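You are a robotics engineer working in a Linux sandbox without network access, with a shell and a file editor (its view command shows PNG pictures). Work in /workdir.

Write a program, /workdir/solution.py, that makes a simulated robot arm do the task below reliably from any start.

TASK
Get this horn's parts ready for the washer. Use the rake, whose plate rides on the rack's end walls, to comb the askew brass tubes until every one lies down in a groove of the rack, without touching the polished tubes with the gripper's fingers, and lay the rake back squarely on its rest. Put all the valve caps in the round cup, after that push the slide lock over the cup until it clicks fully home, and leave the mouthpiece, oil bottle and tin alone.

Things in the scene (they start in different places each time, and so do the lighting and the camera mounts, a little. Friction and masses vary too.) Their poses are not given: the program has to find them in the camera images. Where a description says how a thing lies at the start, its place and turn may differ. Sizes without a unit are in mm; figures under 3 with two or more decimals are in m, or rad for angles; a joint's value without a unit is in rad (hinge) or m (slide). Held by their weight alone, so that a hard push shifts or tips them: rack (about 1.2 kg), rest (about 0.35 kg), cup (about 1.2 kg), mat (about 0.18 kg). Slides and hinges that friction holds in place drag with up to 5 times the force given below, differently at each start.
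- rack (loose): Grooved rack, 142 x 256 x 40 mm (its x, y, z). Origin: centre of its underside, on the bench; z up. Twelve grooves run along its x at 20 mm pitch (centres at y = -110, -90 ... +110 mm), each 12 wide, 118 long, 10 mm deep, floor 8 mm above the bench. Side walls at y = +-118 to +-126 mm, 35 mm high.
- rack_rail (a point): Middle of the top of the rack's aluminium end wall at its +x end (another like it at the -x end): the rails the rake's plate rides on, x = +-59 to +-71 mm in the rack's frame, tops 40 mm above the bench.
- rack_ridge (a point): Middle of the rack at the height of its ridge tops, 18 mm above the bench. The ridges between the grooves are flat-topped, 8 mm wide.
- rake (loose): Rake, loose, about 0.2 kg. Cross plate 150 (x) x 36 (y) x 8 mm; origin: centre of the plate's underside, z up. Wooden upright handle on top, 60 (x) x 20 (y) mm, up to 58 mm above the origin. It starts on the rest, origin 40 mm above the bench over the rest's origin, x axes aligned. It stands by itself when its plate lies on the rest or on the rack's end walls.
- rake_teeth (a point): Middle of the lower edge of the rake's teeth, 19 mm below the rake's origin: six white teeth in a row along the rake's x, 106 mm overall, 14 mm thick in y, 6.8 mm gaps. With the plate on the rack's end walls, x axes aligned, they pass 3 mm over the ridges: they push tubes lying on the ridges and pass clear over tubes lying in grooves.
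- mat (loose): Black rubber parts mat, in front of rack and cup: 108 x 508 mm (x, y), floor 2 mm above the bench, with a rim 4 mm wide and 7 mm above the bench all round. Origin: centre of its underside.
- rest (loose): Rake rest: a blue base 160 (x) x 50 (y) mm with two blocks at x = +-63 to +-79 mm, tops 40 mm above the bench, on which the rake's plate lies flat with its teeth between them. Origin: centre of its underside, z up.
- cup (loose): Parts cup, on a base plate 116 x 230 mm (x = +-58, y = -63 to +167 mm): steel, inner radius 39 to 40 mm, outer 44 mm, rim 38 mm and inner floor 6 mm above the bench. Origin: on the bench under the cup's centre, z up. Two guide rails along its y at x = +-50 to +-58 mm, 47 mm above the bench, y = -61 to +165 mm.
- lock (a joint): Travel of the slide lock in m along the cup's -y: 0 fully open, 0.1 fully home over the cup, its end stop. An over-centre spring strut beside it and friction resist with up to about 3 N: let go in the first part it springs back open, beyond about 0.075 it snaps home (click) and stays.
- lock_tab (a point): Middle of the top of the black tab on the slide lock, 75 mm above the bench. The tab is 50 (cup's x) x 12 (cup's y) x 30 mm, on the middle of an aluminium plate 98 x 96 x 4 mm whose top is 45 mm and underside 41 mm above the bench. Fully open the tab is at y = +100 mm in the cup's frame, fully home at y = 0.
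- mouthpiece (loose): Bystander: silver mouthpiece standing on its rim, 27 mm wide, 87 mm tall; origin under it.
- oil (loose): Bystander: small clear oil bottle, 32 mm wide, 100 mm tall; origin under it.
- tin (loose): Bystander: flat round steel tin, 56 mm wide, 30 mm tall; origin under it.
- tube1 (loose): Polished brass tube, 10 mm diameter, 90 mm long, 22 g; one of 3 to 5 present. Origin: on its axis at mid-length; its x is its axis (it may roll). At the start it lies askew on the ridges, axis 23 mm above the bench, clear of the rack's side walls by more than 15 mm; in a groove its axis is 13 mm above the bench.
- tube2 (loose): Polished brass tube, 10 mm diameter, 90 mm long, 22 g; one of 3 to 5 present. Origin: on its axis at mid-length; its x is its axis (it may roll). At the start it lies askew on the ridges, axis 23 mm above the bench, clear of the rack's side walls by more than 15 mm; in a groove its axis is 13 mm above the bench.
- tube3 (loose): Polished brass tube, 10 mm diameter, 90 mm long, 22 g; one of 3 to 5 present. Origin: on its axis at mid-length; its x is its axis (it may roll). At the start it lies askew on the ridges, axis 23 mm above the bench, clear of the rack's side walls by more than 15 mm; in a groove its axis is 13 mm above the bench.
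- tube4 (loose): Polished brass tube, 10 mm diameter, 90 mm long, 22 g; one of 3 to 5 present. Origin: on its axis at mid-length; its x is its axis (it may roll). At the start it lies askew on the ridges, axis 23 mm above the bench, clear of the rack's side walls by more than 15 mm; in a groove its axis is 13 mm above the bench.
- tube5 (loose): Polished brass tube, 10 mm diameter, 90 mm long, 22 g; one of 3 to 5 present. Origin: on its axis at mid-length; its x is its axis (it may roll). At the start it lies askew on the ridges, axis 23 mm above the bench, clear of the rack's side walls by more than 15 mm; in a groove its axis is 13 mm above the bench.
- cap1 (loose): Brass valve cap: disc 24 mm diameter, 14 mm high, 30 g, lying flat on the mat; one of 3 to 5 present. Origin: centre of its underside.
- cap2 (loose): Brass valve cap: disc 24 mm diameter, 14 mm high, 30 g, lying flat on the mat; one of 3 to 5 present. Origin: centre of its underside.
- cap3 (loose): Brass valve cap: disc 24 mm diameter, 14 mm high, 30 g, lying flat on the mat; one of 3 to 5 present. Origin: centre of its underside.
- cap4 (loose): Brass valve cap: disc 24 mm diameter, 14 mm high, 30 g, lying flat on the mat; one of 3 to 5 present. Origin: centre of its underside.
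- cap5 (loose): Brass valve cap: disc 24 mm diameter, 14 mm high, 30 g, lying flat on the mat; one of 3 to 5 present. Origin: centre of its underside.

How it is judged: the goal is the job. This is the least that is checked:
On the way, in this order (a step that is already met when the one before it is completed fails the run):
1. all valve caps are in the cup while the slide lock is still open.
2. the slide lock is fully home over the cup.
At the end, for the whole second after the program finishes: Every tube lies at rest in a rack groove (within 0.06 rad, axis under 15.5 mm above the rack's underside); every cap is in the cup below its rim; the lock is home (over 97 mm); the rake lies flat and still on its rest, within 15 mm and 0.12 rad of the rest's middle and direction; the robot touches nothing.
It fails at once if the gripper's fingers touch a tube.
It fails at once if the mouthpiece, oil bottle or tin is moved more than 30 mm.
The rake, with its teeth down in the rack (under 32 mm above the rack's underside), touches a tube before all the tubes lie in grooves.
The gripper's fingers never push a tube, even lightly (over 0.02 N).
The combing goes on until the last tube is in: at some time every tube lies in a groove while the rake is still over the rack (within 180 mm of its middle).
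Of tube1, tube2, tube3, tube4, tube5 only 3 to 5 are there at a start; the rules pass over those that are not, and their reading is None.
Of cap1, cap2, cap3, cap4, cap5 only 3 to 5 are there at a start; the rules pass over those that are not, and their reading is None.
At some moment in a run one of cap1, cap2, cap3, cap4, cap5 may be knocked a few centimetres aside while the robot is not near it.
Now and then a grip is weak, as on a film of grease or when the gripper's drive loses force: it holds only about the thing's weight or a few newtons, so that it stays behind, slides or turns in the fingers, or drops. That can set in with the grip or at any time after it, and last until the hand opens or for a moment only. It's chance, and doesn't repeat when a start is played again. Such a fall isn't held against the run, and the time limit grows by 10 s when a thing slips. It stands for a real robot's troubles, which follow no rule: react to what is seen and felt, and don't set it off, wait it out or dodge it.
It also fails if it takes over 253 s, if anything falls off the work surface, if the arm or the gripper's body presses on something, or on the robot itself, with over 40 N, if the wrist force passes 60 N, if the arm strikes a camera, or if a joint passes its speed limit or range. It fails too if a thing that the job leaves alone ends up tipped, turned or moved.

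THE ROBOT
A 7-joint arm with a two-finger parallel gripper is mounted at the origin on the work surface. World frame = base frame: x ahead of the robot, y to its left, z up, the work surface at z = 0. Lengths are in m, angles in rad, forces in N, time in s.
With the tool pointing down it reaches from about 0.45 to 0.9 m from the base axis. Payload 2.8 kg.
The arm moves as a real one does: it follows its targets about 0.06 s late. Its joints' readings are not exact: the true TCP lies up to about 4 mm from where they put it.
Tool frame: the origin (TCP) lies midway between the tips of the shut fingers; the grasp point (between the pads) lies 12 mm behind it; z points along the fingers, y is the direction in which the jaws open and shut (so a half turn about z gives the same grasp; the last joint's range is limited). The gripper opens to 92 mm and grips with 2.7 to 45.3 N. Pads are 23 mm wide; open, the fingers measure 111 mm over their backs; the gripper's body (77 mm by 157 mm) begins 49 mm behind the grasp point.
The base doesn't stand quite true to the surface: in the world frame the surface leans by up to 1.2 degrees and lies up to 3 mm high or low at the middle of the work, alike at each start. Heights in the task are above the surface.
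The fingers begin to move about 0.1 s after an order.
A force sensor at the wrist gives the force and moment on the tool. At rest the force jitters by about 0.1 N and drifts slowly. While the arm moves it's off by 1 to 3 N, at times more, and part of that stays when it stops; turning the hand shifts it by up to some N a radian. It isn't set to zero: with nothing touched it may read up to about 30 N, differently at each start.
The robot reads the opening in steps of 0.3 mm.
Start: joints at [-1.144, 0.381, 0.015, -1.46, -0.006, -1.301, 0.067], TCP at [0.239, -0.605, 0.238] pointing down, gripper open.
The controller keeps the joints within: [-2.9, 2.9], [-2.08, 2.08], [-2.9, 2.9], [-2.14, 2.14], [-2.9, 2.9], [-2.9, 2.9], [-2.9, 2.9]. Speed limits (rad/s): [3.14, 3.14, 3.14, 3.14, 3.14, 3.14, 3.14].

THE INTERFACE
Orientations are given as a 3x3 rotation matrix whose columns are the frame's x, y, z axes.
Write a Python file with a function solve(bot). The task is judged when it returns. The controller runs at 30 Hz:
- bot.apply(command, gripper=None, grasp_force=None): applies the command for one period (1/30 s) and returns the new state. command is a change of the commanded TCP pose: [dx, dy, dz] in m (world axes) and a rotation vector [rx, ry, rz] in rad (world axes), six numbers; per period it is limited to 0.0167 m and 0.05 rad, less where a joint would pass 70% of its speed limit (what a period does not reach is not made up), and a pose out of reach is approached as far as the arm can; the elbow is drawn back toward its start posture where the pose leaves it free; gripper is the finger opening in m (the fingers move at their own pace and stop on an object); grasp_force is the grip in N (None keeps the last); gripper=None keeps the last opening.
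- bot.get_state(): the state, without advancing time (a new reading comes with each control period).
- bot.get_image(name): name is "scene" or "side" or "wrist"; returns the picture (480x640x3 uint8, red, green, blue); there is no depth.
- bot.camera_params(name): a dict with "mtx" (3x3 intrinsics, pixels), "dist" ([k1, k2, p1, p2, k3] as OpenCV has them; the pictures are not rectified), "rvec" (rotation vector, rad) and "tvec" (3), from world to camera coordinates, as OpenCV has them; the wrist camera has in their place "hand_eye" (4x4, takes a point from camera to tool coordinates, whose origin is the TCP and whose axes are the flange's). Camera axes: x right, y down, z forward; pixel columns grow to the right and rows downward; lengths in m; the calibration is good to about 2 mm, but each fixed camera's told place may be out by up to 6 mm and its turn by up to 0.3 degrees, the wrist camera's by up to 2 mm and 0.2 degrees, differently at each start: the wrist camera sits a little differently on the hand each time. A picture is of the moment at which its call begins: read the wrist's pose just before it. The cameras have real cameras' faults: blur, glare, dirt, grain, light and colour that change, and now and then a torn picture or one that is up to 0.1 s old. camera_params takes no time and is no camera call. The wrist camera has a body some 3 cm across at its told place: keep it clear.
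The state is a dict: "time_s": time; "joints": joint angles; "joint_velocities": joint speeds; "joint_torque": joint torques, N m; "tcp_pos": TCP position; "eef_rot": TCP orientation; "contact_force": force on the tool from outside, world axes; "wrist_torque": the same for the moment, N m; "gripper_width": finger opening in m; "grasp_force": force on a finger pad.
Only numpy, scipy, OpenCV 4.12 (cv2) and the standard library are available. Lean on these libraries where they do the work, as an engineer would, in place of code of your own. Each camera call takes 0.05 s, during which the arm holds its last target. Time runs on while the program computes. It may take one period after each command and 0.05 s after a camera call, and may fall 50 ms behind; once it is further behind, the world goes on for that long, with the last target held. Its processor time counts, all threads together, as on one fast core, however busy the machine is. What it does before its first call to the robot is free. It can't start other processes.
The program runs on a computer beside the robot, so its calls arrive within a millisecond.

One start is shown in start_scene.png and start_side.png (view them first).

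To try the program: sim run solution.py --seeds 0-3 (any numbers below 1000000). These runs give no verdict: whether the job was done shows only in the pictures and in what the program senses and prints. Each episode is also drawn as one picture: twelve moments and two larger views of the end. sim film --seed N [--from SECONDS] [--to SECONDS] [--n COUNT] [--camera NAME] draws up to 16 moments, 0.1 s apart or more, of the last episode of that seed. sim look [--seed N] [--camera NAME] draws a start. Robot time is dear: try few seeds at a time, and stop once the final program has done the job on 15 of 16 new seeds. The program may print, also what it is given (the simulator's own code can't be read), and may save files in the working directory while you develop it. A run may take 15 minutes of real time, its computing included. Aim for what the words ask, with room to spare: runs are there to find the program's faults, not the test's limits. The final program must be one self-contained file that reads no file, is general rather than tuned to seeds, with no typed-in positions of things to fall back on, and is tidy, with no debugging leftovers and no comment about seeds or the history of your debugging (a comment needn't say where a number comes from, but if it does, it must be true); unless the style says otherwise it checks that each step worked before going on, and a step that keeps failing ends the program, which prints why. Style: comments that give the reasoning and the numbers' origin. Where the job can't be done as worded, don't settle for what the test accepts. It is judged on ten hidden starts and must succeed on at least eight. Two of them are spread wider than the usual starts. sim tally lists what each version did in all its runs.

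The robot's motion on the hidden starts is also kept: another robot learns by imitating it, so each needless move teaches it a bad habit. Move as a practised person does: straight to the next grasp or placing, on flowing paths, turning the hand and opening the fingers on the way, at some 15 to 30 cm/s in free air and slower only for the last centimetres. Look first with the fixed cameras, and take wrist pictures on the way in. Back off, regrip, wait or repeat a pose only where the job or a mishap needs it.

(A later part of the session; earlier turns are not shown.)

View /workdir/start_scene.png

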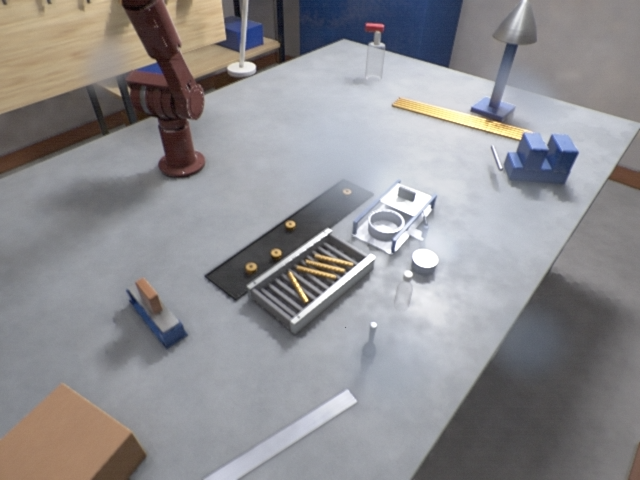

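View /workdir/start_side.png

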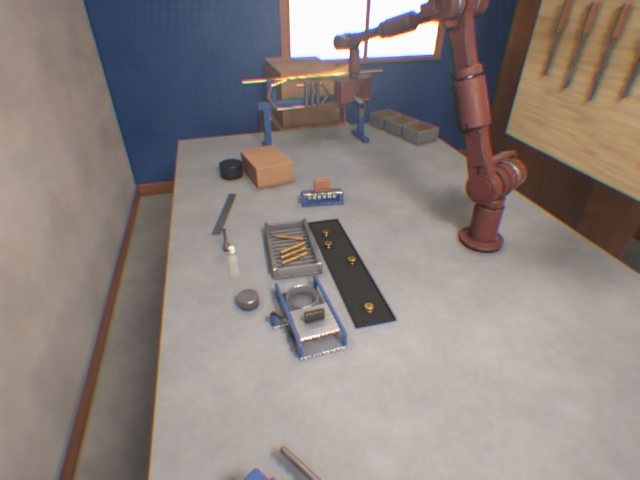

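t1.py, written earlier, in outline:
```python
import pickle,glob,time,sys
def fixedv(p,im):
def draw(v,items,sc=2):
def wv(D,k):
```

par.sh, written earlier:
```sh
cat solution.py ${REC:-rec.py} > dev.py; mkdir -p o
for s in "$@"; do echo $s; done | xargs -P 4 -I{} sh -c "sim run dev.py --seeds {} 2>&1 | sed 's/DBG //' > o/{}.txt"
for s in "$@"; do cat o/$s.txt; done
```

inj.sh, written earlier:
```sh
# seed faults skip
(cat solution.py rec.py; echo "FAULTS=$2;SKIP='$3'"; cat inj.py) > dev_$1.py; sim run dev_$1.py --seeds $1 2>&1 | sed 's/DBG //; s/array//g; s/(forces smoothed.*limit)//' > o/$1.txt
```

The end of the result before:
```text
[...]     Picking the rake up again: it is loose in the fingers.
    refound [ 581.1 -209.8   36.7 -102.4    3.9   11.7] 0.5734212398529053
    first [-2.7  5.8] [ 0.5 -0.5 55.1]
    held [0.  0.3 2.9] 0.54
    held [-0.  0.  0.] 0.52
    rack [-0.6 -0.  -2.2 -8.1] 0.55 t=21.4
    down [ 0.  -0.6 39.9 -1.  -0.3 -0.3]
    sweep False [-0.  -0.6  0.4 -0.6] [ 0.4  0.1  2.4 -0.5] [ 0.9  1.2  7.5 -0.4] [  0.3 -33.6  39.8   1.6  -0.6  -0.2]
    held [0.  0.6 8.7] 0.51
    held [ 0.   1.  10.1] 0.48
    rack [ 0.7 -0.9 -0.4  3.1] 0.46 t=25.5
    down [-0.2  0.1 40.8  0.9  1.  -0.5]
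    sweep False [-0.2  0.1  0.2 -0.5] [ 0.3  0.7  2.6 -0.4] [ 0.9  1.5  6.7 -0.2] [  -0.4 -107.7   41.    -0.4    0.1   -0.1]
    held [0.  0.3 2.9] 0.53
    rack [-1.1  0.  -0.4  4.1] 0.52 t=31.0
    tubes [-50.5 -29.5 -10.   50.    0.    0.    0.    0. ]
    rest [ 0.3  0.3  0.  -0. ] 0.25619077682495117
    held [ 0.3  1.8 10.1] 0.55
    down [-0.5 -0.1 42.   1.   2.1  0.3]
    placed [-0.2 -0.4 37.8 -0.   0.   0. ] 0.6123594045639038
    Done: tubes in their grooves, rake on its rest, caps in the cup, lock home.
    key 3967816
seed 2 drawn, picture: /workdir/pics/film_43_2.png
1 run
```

```bash
cd /workdir; cp r/3721520.pkl keep/b8.pkl; cat > t10.py <<'E'
from t1 import *
o=[]
D=pickle.load(open('keep/b8.pkl','rb'))
for i in range(5,len(D['im'])):
    v=wv(D,i);ol=find_handle(v,v.hand[:3,3]*[1,1,.2]);T,s=find_rake(v,ol,frame(.44,-.35,.04,-.28));print(pose_of(T)*1e3,s)
    im=draw(v,[(WHOLE_RAKE,T)],2)
    for u in v.project(v.camera[:3,3]+ol): cv2.circle(im,tuple((u*2).astype(int)),1,(0,255,0),-1)
    o.append(im[100:800,200:1100])
tile(o,2)
E
python3 t10.py
```

View /workdir/m.png

```text
[  498.5  -180.7    20.2   242.1   -37.5 -1897. ] 0.2089409821132231
[  506.8  -181.1    11.9   201.1    -2.4 -1538.2] 0.2312500080437336
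[  506.5  -181.8    11.    210.7   -55.5 -1580. ] 0.22015174952420322
```

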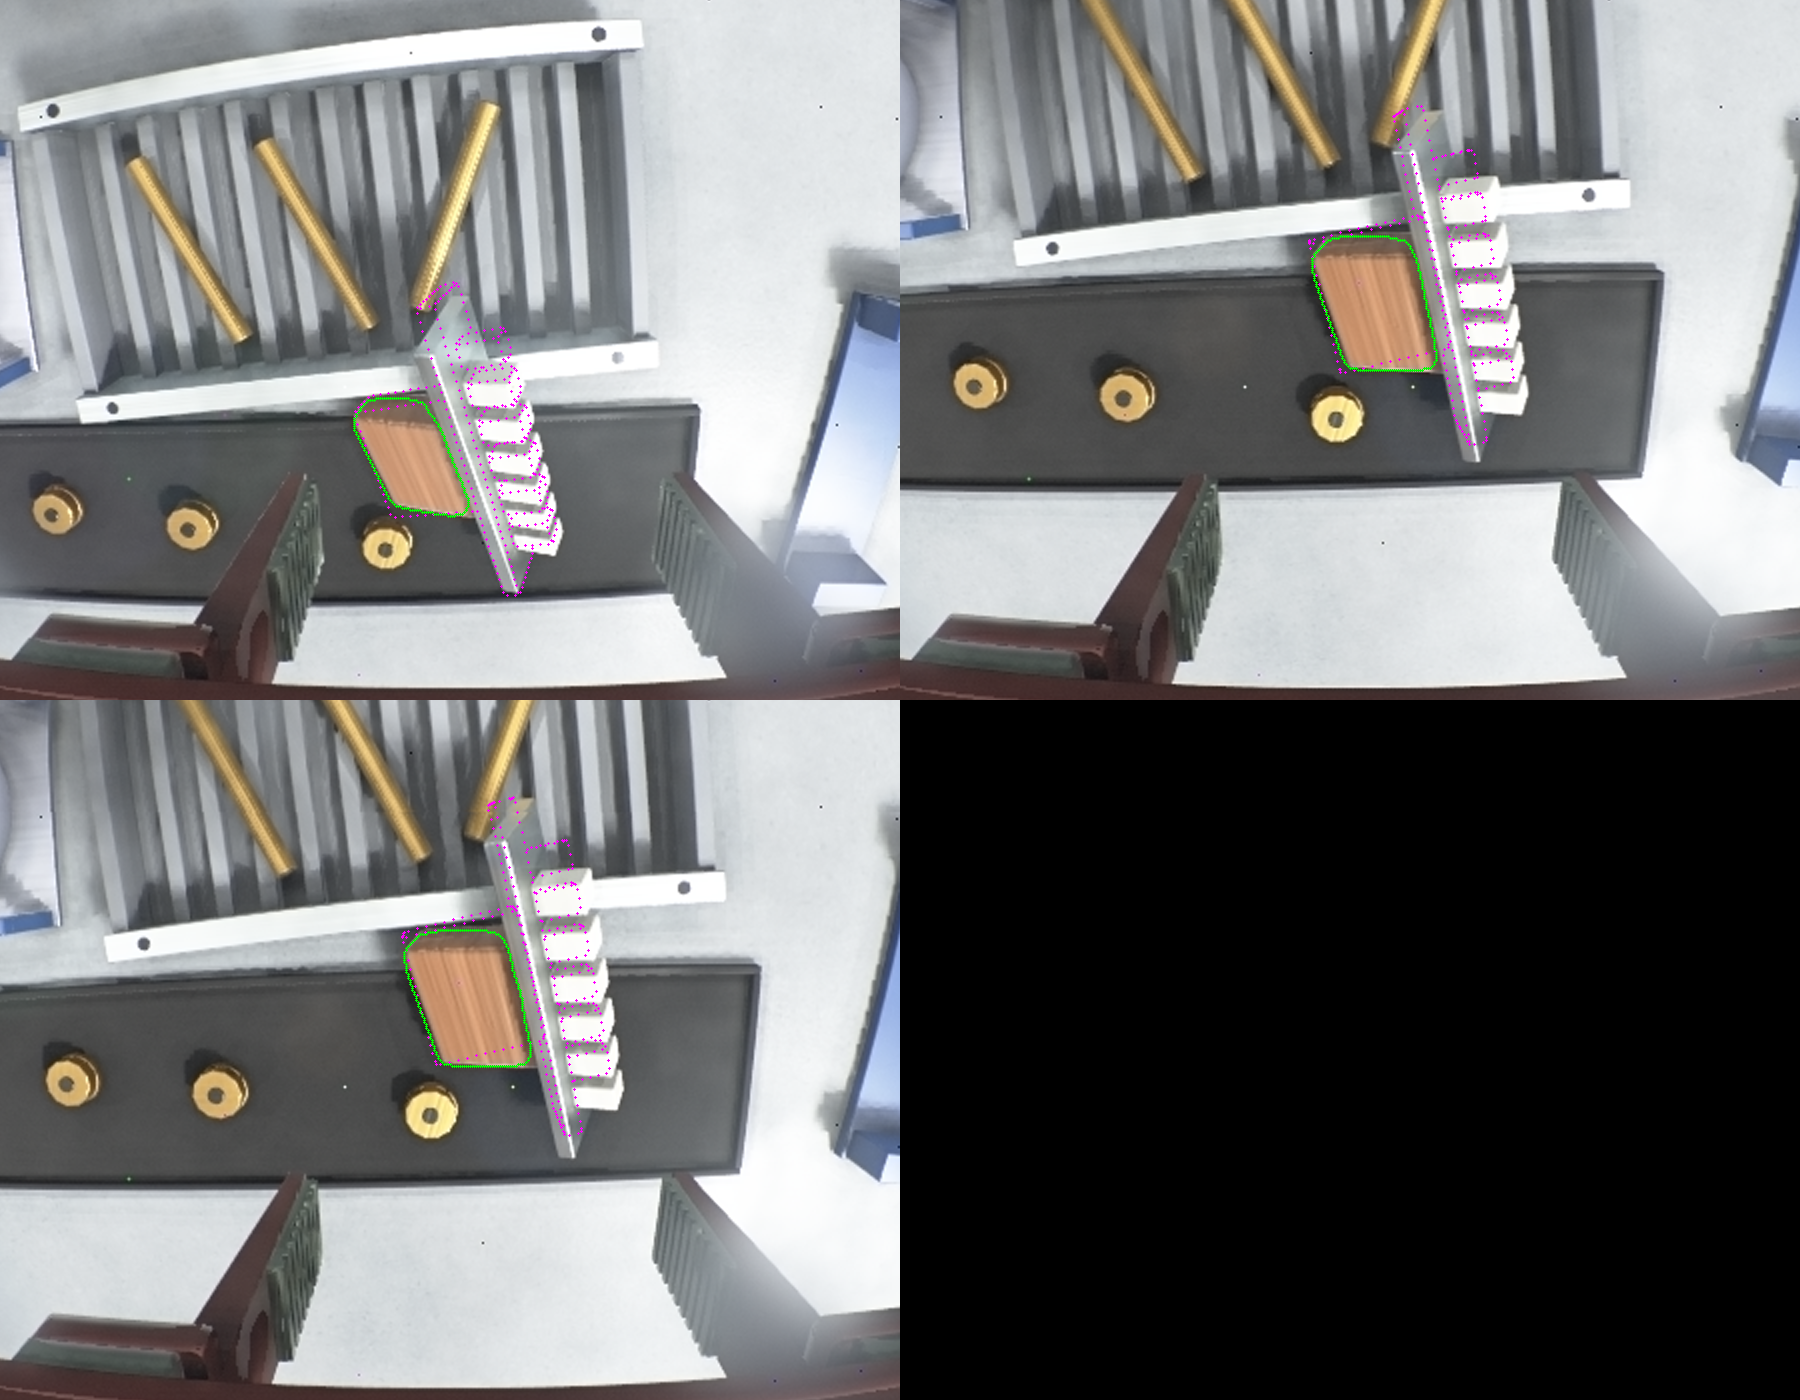

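```bash
cd /workdir && wc -l solution.py && sed -n 1,480p solution.py
```

```bash
cd /workdir && sed -n 481,1100p solution.py
```

```bash
cd /workdir && cat rec.py par.sh inj.sh sheet.py t10.py; ls; ls keep; sim tally
```

```text
1184 solution.py
"""Comb the tubes into the rack, put the valve caps in the cup and push the lock home.

The fixed cameras find everything to about a centimetre. On the way in to each grasp or
placing, the wrist camera refines that by fitting the thing's known edges; colour is only
used to pick out brass, wood and blue, because the wrist picture is often burnt out.
Heights that matter are felt with the force sensor. Sizes come from the task's description
unless a comment says otherwise.
"""
import cv2
import numpy as np
from scipy import ndimage
from scipy.spatial.transform import Rotation

cv2.setNumThreads(1)

MM = 0.001
DT = 1 / 30
inv = np.linalg.inv


class Failure(Exception):
    """A step keeps failing; the message says why."""


class Slipped(Exception):
    """The rake is no longer properly in the hand."""


# ---------------------------------------------------------------- frames

def frame(x=0., y=0., z=0., yaw=0., pitch=0., roll=0.):
    T = np.eye(4)
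    T[:3, :3] = Rotation.from_euler("ZYX", [yaw, pitch, roll]).as_matrix()
    T[:3, 3] = x, y, z
    return T


def pose_of(T):
    """The inverse of frame(): (x, y, z, yaw, pitch, roll)."""
    return np.r_[T[:3, 3], Rotation.from_matrix(T[:3, :3]).as_euler("ZYX")]


def moved(T, points):
    return np.asarray(points) @ T[:3, :3].T + T[:3, 3]


def on_bench(T):
    """T's place and heading, flat on the bench."""
    x, y, _, yaw = pose_of(T)[:4]
    return frame(x, y, 0, yaw)


def within(T, points, x0, x1, y0, y1):
    """Which points are over a rectangle (mm) in the frame T?"""
    p = moved(inv(T), points) / MM
    return (p[..., 0] > x0) & (p[..., 0] < x1) & (p[..., 1] > y0) & (p[..., 1] < y1)


def grid(xs, ys, z=0.):
    x, y = np.meshgrid(xs, ys)
    return np.dstack([x, y, np.full(x.shape, z)])


# All work is done in the bench's frame. Its lean and height against the base are alike at
# each start; these figures come from touching the bench with the shut fingers.
BENCH = frame(z=5.6 * MM, pitch=0.0066, roll=-0.006)
# The "hand" frame is the tool frame turned over, so that a hand pointing down is level.
FLIP = np.diag([1., -1., -1., 1.])


# ---------------------------------------------------------------- shapes (in mm)

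def box(x0, x1, y0, y1, z0, z1):
    return np.sort([[x0, y0, z0], [x1, y1, z1]], axis=0) * MM


def hidden(points, eye, boxes):
    """Which points does one of the boxes hide from the eye? (The usual slab test.)"""
    if not len(boxes):
        return np.zeros(len(points), bool)
    boxes = np.asarray(boxes) + np.array([[0.3], [-0.3]]) * MM  # a box mustn't hide its own rim
    t = (boxes[:, :, None] - eye) / (points - eye + 1e-9)
    enter = np.minimum(t[:, 0], t[:, 1]).max(-1)
    leave = np.maximum(t[:, 0], t[:, 1]).min(-1)
    return ((enter < leave) & (enter < 1) & (leave > 0)).any(0)


class Shape:
    """Points along a thing's edges, and the edges' directions.

    The edges are those of `boxes`, level `rings` (radius, height, count of points) and
    `lines` (from, to). The boxes and the `solid` boxes hide what is behind them."""

    def __init__(self, spacing, boxes=(), rings=(), lines=(), solid=()):
        self.boxes = [*boxes, *solid]
        lines = [np.array(line) * MM for line in lines]
        for lo, hi in boxes:
            lines += [[np.where(np.insert(corner, axis, end), hi, lo) for end in (0, 1)]
                      for axis in range(3) for corner in np.ndindex(2, 2)]
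        points, along = [], []
        for a, b in lines:
            length = np.linalg.norm(b - a)
            n = int(length / (spacing * MM) + 0.3)
            points += [a + (b - a) * (i + 0.5) / n for i in range(n)]
            along += [(b - a) / length] * n
        for radius, z, n in rings:
            for a in np.arange(n) * 2 * np.pi / n:
                points.append(np.array([radius * np.cos(a), radius * np.sin(a), z]) * MM)
                along.append([-np.sin(a), np.cos(a), 0])
        order = np.random.default_rng(0).permutation(len(points))  # so any first few are a fair sample
        self.points, self.along = np.array(points)[order], np.array(along)[order]


SIDES = (1, -1)
GROOVES = np.arange(-110, 111, 20) * MM
RACK = Shape(6, [box(59 * s, 71 * s, -128, 128, 0, 40) for s in SIDES]
             + [box(-59, 59, 118 * s, 126 * s, 0, 35) for s in SIDES],
             lines=[[(-59, y + 4 * s, 18), (59, y + 4 * s, 18)] for y in range(-100, 101, 20) for s in SIDES],
             solid=[box(-60, 60, -119, 119, 0, 18)])
# Estimated from wrist pictures: how much smaller its rounded edges make the rake look, the
# thickness of the rest's base, the width of its blocks, the depth of the cup's rails and the
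# dark spot on a cap.
RAKE = Shape(4, [box(-74.7, 74.7, -17.7, 17.7, 0, 8), box(-29.5, 29.5, -9.5, 9.5, 8, 57.5)])
WHOLE_RAKE = Shape(4, RAKE.boxes + [box(x, x + 12, -7, 7, -19, 0) for x in np.linspace(-53, 41, 6)])
REST = Shape(4, [box(-80, 80, -25, 25, 0, 6)] + [box(63 * s, 79 * s, -22, 22, 6, 40) for s in SIDES])
RAKE_ON_REST = Shape(5, REST.boxes + [b + [0, 0, 40 * MM] for b in RAKE.boxes])
LOCK = Shape(4, [box(-49, 49, -48, 48, 41, 45), box(-25, 25, -6, 6, 45, 75)])
# Only the rails' short ends tell where they are lengthwise, so those count many times over.
RAILS = Shape(4, [box(50 * s, 58 * s, -61, 165, 41, 47) for s in SIDES],
              lines=[[(50 * s, y, 47), (58 * s, y, 47)] for y in (-61, 165) for s in SIDES] * 12)
CUP = Shape(6, RAILS.boxes + [b + [0, 100 * MM, 0] for b in LOCK.boxes], rings=[(39.5, 38, 40), (44, 38, 40)])
MAT = Shape(8, [box(-54, 54, -254, 254, 0, 7)])
CAP = Shape(4, rings=[(12, 14, 28), (3.5, 14, 10)])


def hand_boxes(width):
    """What the wrist camera sees of the gripper's body and fingers, in the hand frame."""
    w = width / MM / 2
    return ([box(-41, 0, -130, 130, 60, 130)]
            + [box(-12, 12, s * (w - 2), s * (w + 12), -1, 60) for s in SIDES]
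            + [box(-14, 14, s * (w - 2), s * (w + 48), 48, 60) for s in SIDES])


# ---------------------------------------------------------------- pictures

def sample(image, uv):
    """An image's values at a 2-D array of pixel positions; zero outside it."""
    return cv2.remap(image, np.ascontiguousarray(uv, np.float32), None, cv2.INTER_LINEAR)


class View:
    """One picture, with the camera's place and the things (frame, boxes) that block its sight."""

    def __init__(self, image, params, camera, screens=()):
        self.image, self.K, self.dist = image, np.float32(params["mtx"]), params["dist"]
        self.camera, self.screens = camera, list(screens)
        self.edge_maps = {}

    def project(self, points):
        """As cv2.projectPoints, which is too slow here as it also works out Jacobians."""
        p = moved(inv(self.camera), points).astype(np.float32)
        depth = np.maximum(p[..., 2], 0.01)
        x, y = p[..., 0] / depth, p[..., 1] / depth
        k1, k2, p1, p2, k3 = map(float, self.dist)
        r2 = np.minimum(x * x + y * y, 2.5)  # the lens model means nothing far outside the picture
        k = 1 + r2 * (k1 + r2 * (k2 + r2 * k3))
        uv = np.stack([x * k + 2 * p1 * x * y + p2 * (r2 + 2 * x * x),
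                       y * k + 2 * p2 * x * y + p1 * (r2 + 2 * y * y)], -1)
        return uv * np.diag(self.K)[:2] + self.K[:2, 2]

    def sees(self, points, more_screens=()):
        uv = self.project(points)
        ok = ((uv > 3) & (uv < np.array(self.image.shape[1::-1]) - 4)).all(-1)
        for T, boxes in [*self.screens, *more_screens]:
            ok &= ~hidden(moved(inv(T), points), moved(inv(T), self.camera[:3, 3]), boxes)
        return ok

    def edges(self, blur):
        """Edge strength (0 to 1) and direction, as a vector of twice the gradient's angle.

        Doubling the angle drops the edge's sign, which glare often reverses, and lets
        clutter of mixed directions cancel. The strength saturates, so that a faint edge
        counts nearly as much as a glaring one."""
        if not self.edge_maps:
            smooth = cv2.GaussianBlur(self.image.astype(np.float32), (5, 5), 0.8)
            gx, gy = cv2.Sobel(smooth, -1, 1, 0, scale=1 / 8), cv2.Sobel(smooth, -1, 0, 1, scale=1 / 8)
            mean = np.full((1, 3), 1 / 3, np.float32)
            c, s = cv2.transform(gx * gx - gy * gy, mean), cv2.transform(2 * gx * gy, mean)
            size = np.sqrt(cv2.magnitude(c, s)) + 1e-3
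            gain = 1 / (size * (size + 12))  # half strength at 12 grey levels a pixel
            self.edge_maps[0] = cv2.merge([c * gain, s * gain])
        if blur not in self.edge_maps:
            self.edge_maps[blur] = cv2.GaussianBlur(self.edge_maps[0], (0, 0), blur)
        return self.edge_maps[blur]

    def plan(self, points):
        """The picture laid onto a grid of points, white-balanced, and where they are in sight.

        Bench, metal and mat are all grey and fill most of any plan, so the median tint is grey."""
        plan = cv2.GaussianBlur(sample(self.image, self.project(points)).astype(np.float32), (3, 3), 0)
        coarse = points[::2, ::2]
        seen = self.sees(coarse.reshape(-1, 3)).reshape(coarse.shape[:2])
        if seen.any():
            rgb = plan[::2, ::2][seen] + 1
            plan /= np.median(rgb / rgb.mean(1, keepdims=True), axis=0)
        seen = seen.repeat(2, 0).repeat(2, 1)[:plan.shape[0], :plan.shape[1]]
        return plan * seen[..., None], seen


def brass(plan):
    """0 to 1 for brass or wood. Unlike the red arm, they have more green than blue."""
    r, g, b = cv2.split(plan)
    return np.clip(3 * np.minimum(r - b, 2 * (g - b)) / (r + 40), 0, 1)  # the 40 damps dark grain


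def blue(plan):
    r, _, b = cv2.split(plan)
    return np.clip(3 * (b - r) / (b + 25), 0, 1)


def fit(shape, views, start, reach, step=2 * MM):
    """Shift and turn `start` until the shape's edges lie on the pictures' edges.

    `reach` is how far to search along and about the shape's own axes (x, y, z, yaw, pitch,
    roll). Returns the frame and the mean edge strength, about 0.4 for a true fit. Parallel
    edges give false local bests, so a full grid is scored and its three best peaks refined."""
    reach = np.r_[reach, np.zeros(6 - len(reach))]
    radius = np.linalg.norm(shape.points - shape.points.mean(0), axis=1).max()
    unit = np.r_[1, 1, 2, np.full(3, 1.5 / radius)]  # moves that shift the edges about alike
    seen = [(view, view.sees(moved(start, shape.points), [(start, shape.boxes)])) for view in views]
    seen = [(view, shape.points[ok], shape.along[ok]) for view, ok in seen if ok.sum() >= 8]
    if not seen:
        return start, 0.

    def search(T, half, pitch):
        axes = [np.arange(-n, n + 1) * u * pitch for n, u in zip(half, unit)]
        moves = np.stack(np.meshgrid(*axes, indexing="ij"), -1)
        flat, score = np.float32(moves.reshape(-1, 6)), 0
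        for view, p, along in seen:
            n = min(max(500000 // len(flat), 100), 400)  # bounds the computing time
            p, along = p[:n], along[:n]
            # The moves are small, so the pixels shift linearly with them.
            nudges = [np.broadcast_to(e, p.shape) for e in np.eye(3)]
            nudges += [p @ np.cross(e, np.eye(3)) for e in np.eye(3)[::-1]] + [along]
            uv = view.project(moved(T, p))
            flow = (view.project(moved(T, p + np.array(nudges) * MM)) - uv) / MM
            angle = 2 * np.arctan2(flow[6, :, 1], flow[6, :, 0])
            across = -np.c_[np.cos(angle), np.sin(angle)].ravel()
            blur = min(int(pitch * np.linalg.norm(flow[:2], axis=2).mean() / 2.5), 4)
            shifted = uv.ravel() + flat @ flow[:6].reshape(6, -1)
            found = sample(view.edges(blur), shifted.reshape(len(flat), -1, 2))
            score = score + found.reshape(len(flat), -1) @ across / len(p) / len(seen)
        return moves, score.reshape(moves.shape[:-1])

    def refine(T, pitches):
        for pitch in pitches:
            moves, score = search(T, (reach > 0).astype(int), pitch)
            T = T @ frame(*moves.reshape(-1, 6)[score.argmax()])
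        return T, float(score.max())

    moves, score = search(start, np.ceil(reach / (unit * step) - 1e-6).astype(int), step)
    peaks = score == ndimage.maximum_filter(score, 3)
    rough = [refine(start @ frame(*move), (0.6 * step, 0.35 * step))
             for move in moves[peaks][np.argsort(-score[peaks])[:3]]]
    return refine(best_of(rough)[0], (0.35 * step, 0.2 * step, 0.1 * step))


def best_of(fits):
    return max(fits, key=lambda found: found[1])


def best_match(feature, points, rectangles, yaws):
    """Where rectangles (x0, x1, y0, y1 in mm, weight) best cover a feature map over `points`."""
    cell = (points[0, 1, 0] - points[0, 0, 0]) / MM
    n = int(max(np.hypot(np.abs(r[:2]).max(), np.abs(r[2:4]).max()) for r in rectangles) / cell) + 1
    around = grid(*[np.arange(-n, n + 1) * cell * MM] * 2)
    matches = []
    for yaw in yaws:
        masks = [(within(frame(yaw=yaw), around, *r[:4]), r[4]) for r in rectangles]
        kernel = sum(mask * weight / mask.sum() for mask, weight in masks)
        _, top, _, (i, j) = cv2.minMaxLoc(cv2.filter2D(np.float32(feature), -1, np.float32(kernel)))
        matches.append((frame(*points[j, i, :2], 0, yaw), top))
    return best_of(matches)[0]


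def survey(views):
    """Find mat, cup, rest and rack in the fixed cameras' pictures, and each camera's error.

    Colour gives each thing a first place in plans of the bench within the arm's reach;
    the edge fit then settles place and turn."""
    points = grid(np.arange(0.25, 0.9, 0.006), np.arange(-0.6, 0.6, 0.006))
    yaws = np.arange(-0.8, 0.81, 0.1)

    def plans(z):
        return [view.plan(points + [0, 0, z * MM])[0] for view in views]

    def settle(name, fits):
        T, score = best_of(fits)
        if score < 0.15:
            raise Failure(f"the fixed cameras don't show the {name}")
        return T

    dark = np.mean([np.clip(1 - g / np.median(g), 0, 0.5) * (g > 0) for g in (p.mean(2) for p in plans(4))], 0)
    mat = best_match(dark, points, [(-54, 54, -254, 254, 2), (-75, 75, -275, 275, -1.5)], yaws)
    # The cameras disagree by up to 2 cm. The mat has the clearest outline, so each camera
    # is shifted to see it at their mean place.
    mats = [settle("mat", [fit(MAT, [view], mat, (0.02, 0.03, 0, 0.07), 3 * MM)]) for view in views]
    mat = frame(*np.mean([pose_of(T) for T in mats], axis=0))
    errors = [frame(*(mat - T)[:3, 3]) for T in mats]
    for view, error in zip(views, errors):
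        view.camera = error @ view.camera

    rails = np.mean([blue(p) for p in plans(43)], 0)
    cup = best_match(rails, points, [(48, 60, -61, 165, 1), (-60, -48, -61, 165, 1), (-35, 35, -61, 165, -2)], yaws)
    cup = settle("cup", [fit(CUP, views, cup, (0.015, 0.03, 0, 0.1), 3 * MM)])

    # The rake's handle is the only wood that stands over something blue.
    low, wood = plans(20), [brass(p) for p in plans(75)]
    blues = np.mean([blue(p) for p in low], 0)
    handle = best_match(cv2.blur(blues, (9, 9)) * np.min(wood, 0), points, [(-30, 30, -15, 15, 1)], [0])
    near = within(handle, points, -110, 110, -70, 70)
    rest = best_match((blues + np.min(wood, 0)) * near, points, [(-80, 80, -25, 25, 1)], yaws)
    rest = settle("rake", [fit(RAKE_ON_REST, views, rest, (0.025, 0.025, 0, 0.25), 3 * MM)])

    # The tubes are the thin brass that both cameras agree on, off the mat.
    thin = np.min([cv2.morphologyEx(brass(p), cv2.MORPH_TOPHAT, np.ones((7, 7))) for p in low], 0)
    thin *= ~near & ~within(mat, points, -65, 65, -265, 265)
    rack = best_match(thin, points, [(-45, 45, -95, 95, 1)], [0])
    rack = settle("rack", [fit(RACK, views, rack @ frame(yaw=yaw), (0.02, 0.055, 0, 0.1), 3.5 * MM)
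                           for yaw in (-0.4, -0.2, 0, 0.2, 0.4)])
    return mat, cup, rest, rack, errors


def find_handle(view, near):
    """Rays to the outline of the wooden patch nearest a point, or None if there is none."""
    rgb = cv2.GaussianBlur(view.image.astype(np.float32), (5, 5), 0)
    bench = rgb[:300:8, ::8].reshape(-1, 3) + 1
    r, g, b = cv2.split(rgb / np.median(bench / bench.mean(1, keepdims=True), axis=0))
    # Wood is yellower than the arm and redder than brass; the opening takes out the tubes.
    wood = (r - b > 0.15 * r + 8) & (g - b > 0.2 * (r - b)) & (g - b < 0.66 * (r - b))
    wood = cv2.morphologyEx(np.uint8(wood), cv2.MORPH_CLOSE, np.ones((3, 3)))
    wood = cv2.morphologyEx(wood, cv2.MORPH_OPEN, cv2.getStructuringElement(cv2.MORPH_ELLIPSE, (15, 15)))
    patches = [c[:, 0] for c in cv2.findContours(wood, cv2.RETR_EXTERNAL, cv2.CHAIN_APPROX_NONE)[0]
               if 1100 < cv2.contourArea(c) < 12000]  # in pixels: more than a cap, less than a carton
    if not patches:
        return None
    patch = min(patches, key=lambda c: np.linalg.norm(c.mean(0) - view.project(near)))
    xy = cv2.undistortPoints(np.float32(patch[:, None]), view.K, view.dist)[:, 0]
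    return np.c_[xy, np.ones(len(xy))] @ view.camera[:3, :3].T


def rate_rake(view, rays, rake, score):
    """A fit's edge strength, cut down unless its handle covers the wooden patch."""
    eye = view.camera[:3, 3]
    handle = RAKE.boxes[1] + np.array([[-2], [2]]) * MM
    return rake, score * hidden(moved(inv(rake), eye + rays), moved(inv(rake), eye), [handle]).mean()


def find_rake(view, rays, last):
    """The frame of a rake that has been let go, from the rays to its handle, and the fit's strength.

    Unless it is still where it was `last`, it can only come to rest in a few ways (height of its origin in mm, roll): on rails, on
    its teeth, tipped onto its plate's edge, or on its side, perhaps with the handle propped."""
    rake, score = rate_rake(view, rays, *fit(WHOLE_RAKE, [view], last, (0.01, 0.015, 0.004, 0.1)))
    if score > 0.42:
        return rake, score
    eye, fits = view.camera[:3, 3], []
    ways = [(42, 0), (20, 0)] + [(z, s * roll) for z, roll in ((44, 0.3), (18, 1.), (20, 1.4), (19, 1.73)) for s in SIDES]
    for z, roll in ways:
        middle = moved(frame(z=z * MM, roll=roll), (0, 0, 36 * MM))
        outline = eye + rays * (middle[2] - eye[2]) / rays[:, 2:]
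        centre, _, angle = cv2.minAreaRect(np.float32(outline[:, :2]))
        for yaw in np.radians([angle % 90, angle % 90 - 90]):
            start = frame(*centre, 0, yaw) @ frame(y=-middle[1], z=z * MM, roll=roll)
            reach = (0.015, 0.012, 0.006, 0.14) if abs(roll) < 0.8 else (0.015, 0.006, 0.012, 0, 0.14)
            fits.append(rate_rake(view, rays, *fit(WHOLE_RAKE, [view], start, reach, 3 * MM)))
    fits.sort(key=lambda found: -found[1])
    reach = (0.002, 0.002, 0.004, 0.03, 0.08, 0.12)
    return best_of([rate_rake(view, rays, *fit(WHOLE_RAKE, [view], T, reach)) for T, _ in fits[:3]])


def find_tubes(view, rack, z):
    """Rows of (y, angle) in the rack's frame for the tubes in sight, taking their height as z.

    Wherever a 90 mm tube lies in the 118 mm rack, it covers most of the middle 72 mm."""
    xs, ys = np.arange(-36, 37, 3) * MM, np.arange(-118, 119, 1.5) * MM
    strip = brass(view.plan(moved(rack, grid(xs, ys, z)))[0])
    strip /= max(np.percentile(strip, 97), 0.35)
    angles = np.arange(-0.9, 0.91, 0.02)
    rows = (ys[:, None] + np.tan(angles)[:, None, None] * xs - ys[0]) / (1.5 * MM)
    lines = np.stack([np.broadcast_to(np.arange(len(xs)), rows.shape), rows], -1).astype(np.float32)

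    def cover():
        return sample(cv2.blur(strip, (1, 5)), lines.reshape(-1, len(xs), 2)).mean(1).reshape(rows.shape[:2])

    whole = cover()
    crest = whole == ndimage.maximum_filter(whole, (1, 7))  # a blurred tube's flanks don't count
    tubes = []
    for _ in range(5):
        left = cover() * crest
        a, j = np.unravel_index(left.argmax(), left.shape)
        if left[a, j] < 0.45:
            break
        tubes.append((ys[j], angles[a]))
        strip[abs(np.arange(len(ys))[:, None] - rows[a, j]) < 8] = 0  # rub out 12 mm each side
    return np.reshape(sorted(tubes), (-1, 2))


def spots(like, points, least):
    """The points at which a map with 2 mm cells shows cap-sized spots, the clearest first."""
    r = np.linalg.norm(grid(*[np.arange(-26, 27, 2.)] * 2), axis=2)
    disc, ring = r <= 11, (r > 19) & (r <= 26)
    kernel = np.float32(disc / disc.sum() - 0.7 * ring / ring.sum())
    like, found = np.float32(like), []
    for _ in range(8):
        _, top, _, (i, j) = cv2.minMaxLoc(cv2.filter2D(like, -1, kernel, borderType=cv2.BORDER_CONSTANT))
        if top < least:
            break
        found.append(points[j, i])
        cv2.circle(like, (i, j), 10, 0, -1)
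    return found


def cap_colour(view, points, mat):
    """How cap-like the wrist picture is. Glare there turns a cap's top white or cyan, so on
    the black mat anything bright counts as well as brass."""
    plan, seen = view.plan(points)
    ground = cv2.medianBlur(np.uint8(np.clip(plan, 0, 255)), 25)
    bright = np.clip((plan - ground).max(2) / 50 - 0.3, 0, 1)
    bright *= within(mat, points, -48, 48, -248, 248) & ndimage.binary_erosion(seen, iterations=8, border_value=1)
    return np.maximum(brass(plan), bright)


def span(lo, hi):
    return np.arange(lo, hi + 1, 2) * MM


# ---------------------------------------------------------------- the arm

class Arm:
    """Moves the hand in overlapping smooth strokes, and keeps its readings in the bench's frame.

    The target is the sum of all strokes under way, so a stroke begun before the last one
    ends rounds the corner between them, and a correction blends into the motion."""

    def __init__(self, bot):
        self.bot = bot
        self.lenses = {name: bot.camera_params(name) for name in ("scene", "side", "wrist")}
        self.cameras = {}
        for name in ("scene", "side"):
            T = np.eye(4)
            T[:3, :3] = Rotation.from_rotvec(self.lenses[name]["rvec"]).as_matrix()
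            T[:3, 3] = self.lenses[name]["tvec"]
            self.cameras[name] = inv(T @ BENCH)
        self.wrenches = []
        self.read(bot.get_state())
        self.idle = self.wrench()[:3]  # the force reading with nothing touched
        self.goal, self.sent = self.pose.copy(), self.pose.copy()
        self.targets = [self.pose.copy()] * 6
        self.strokes = []
        self.trim = np.zeros(6)
        self.pressing = []  # the axes that follow force in place of position
        self.opening = self.grip = None

    def read(self, state):
        tool = np.eye(4)
        tool[:3, :3], tool[:3, 3] = state["eef_rot"], state["tcp_pos"]
        self.hand = inv(BENCH) @ tool @ FLIP
        self.pose = pose_of(self.hand)
        self.width, self.squeeze = state["gripper_width"], state["grasp_force"]
        self.wrenches = self.wrenches[-9:] + [np.r_[state["contact_force"], state["wrist_torque"]]]

    def wrench(self, periods=2):
        """Force and moment over the last periods. Only changes in it mean anything."""
        return np.mean(self.wrenches[-periods:], axis=0)

    def look(self, name="wrist"):
        self.read(self.bot.get_state())
        lens, image = self.lenses[name], self.bot.get_image(name)
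        if name != "wrist":
```

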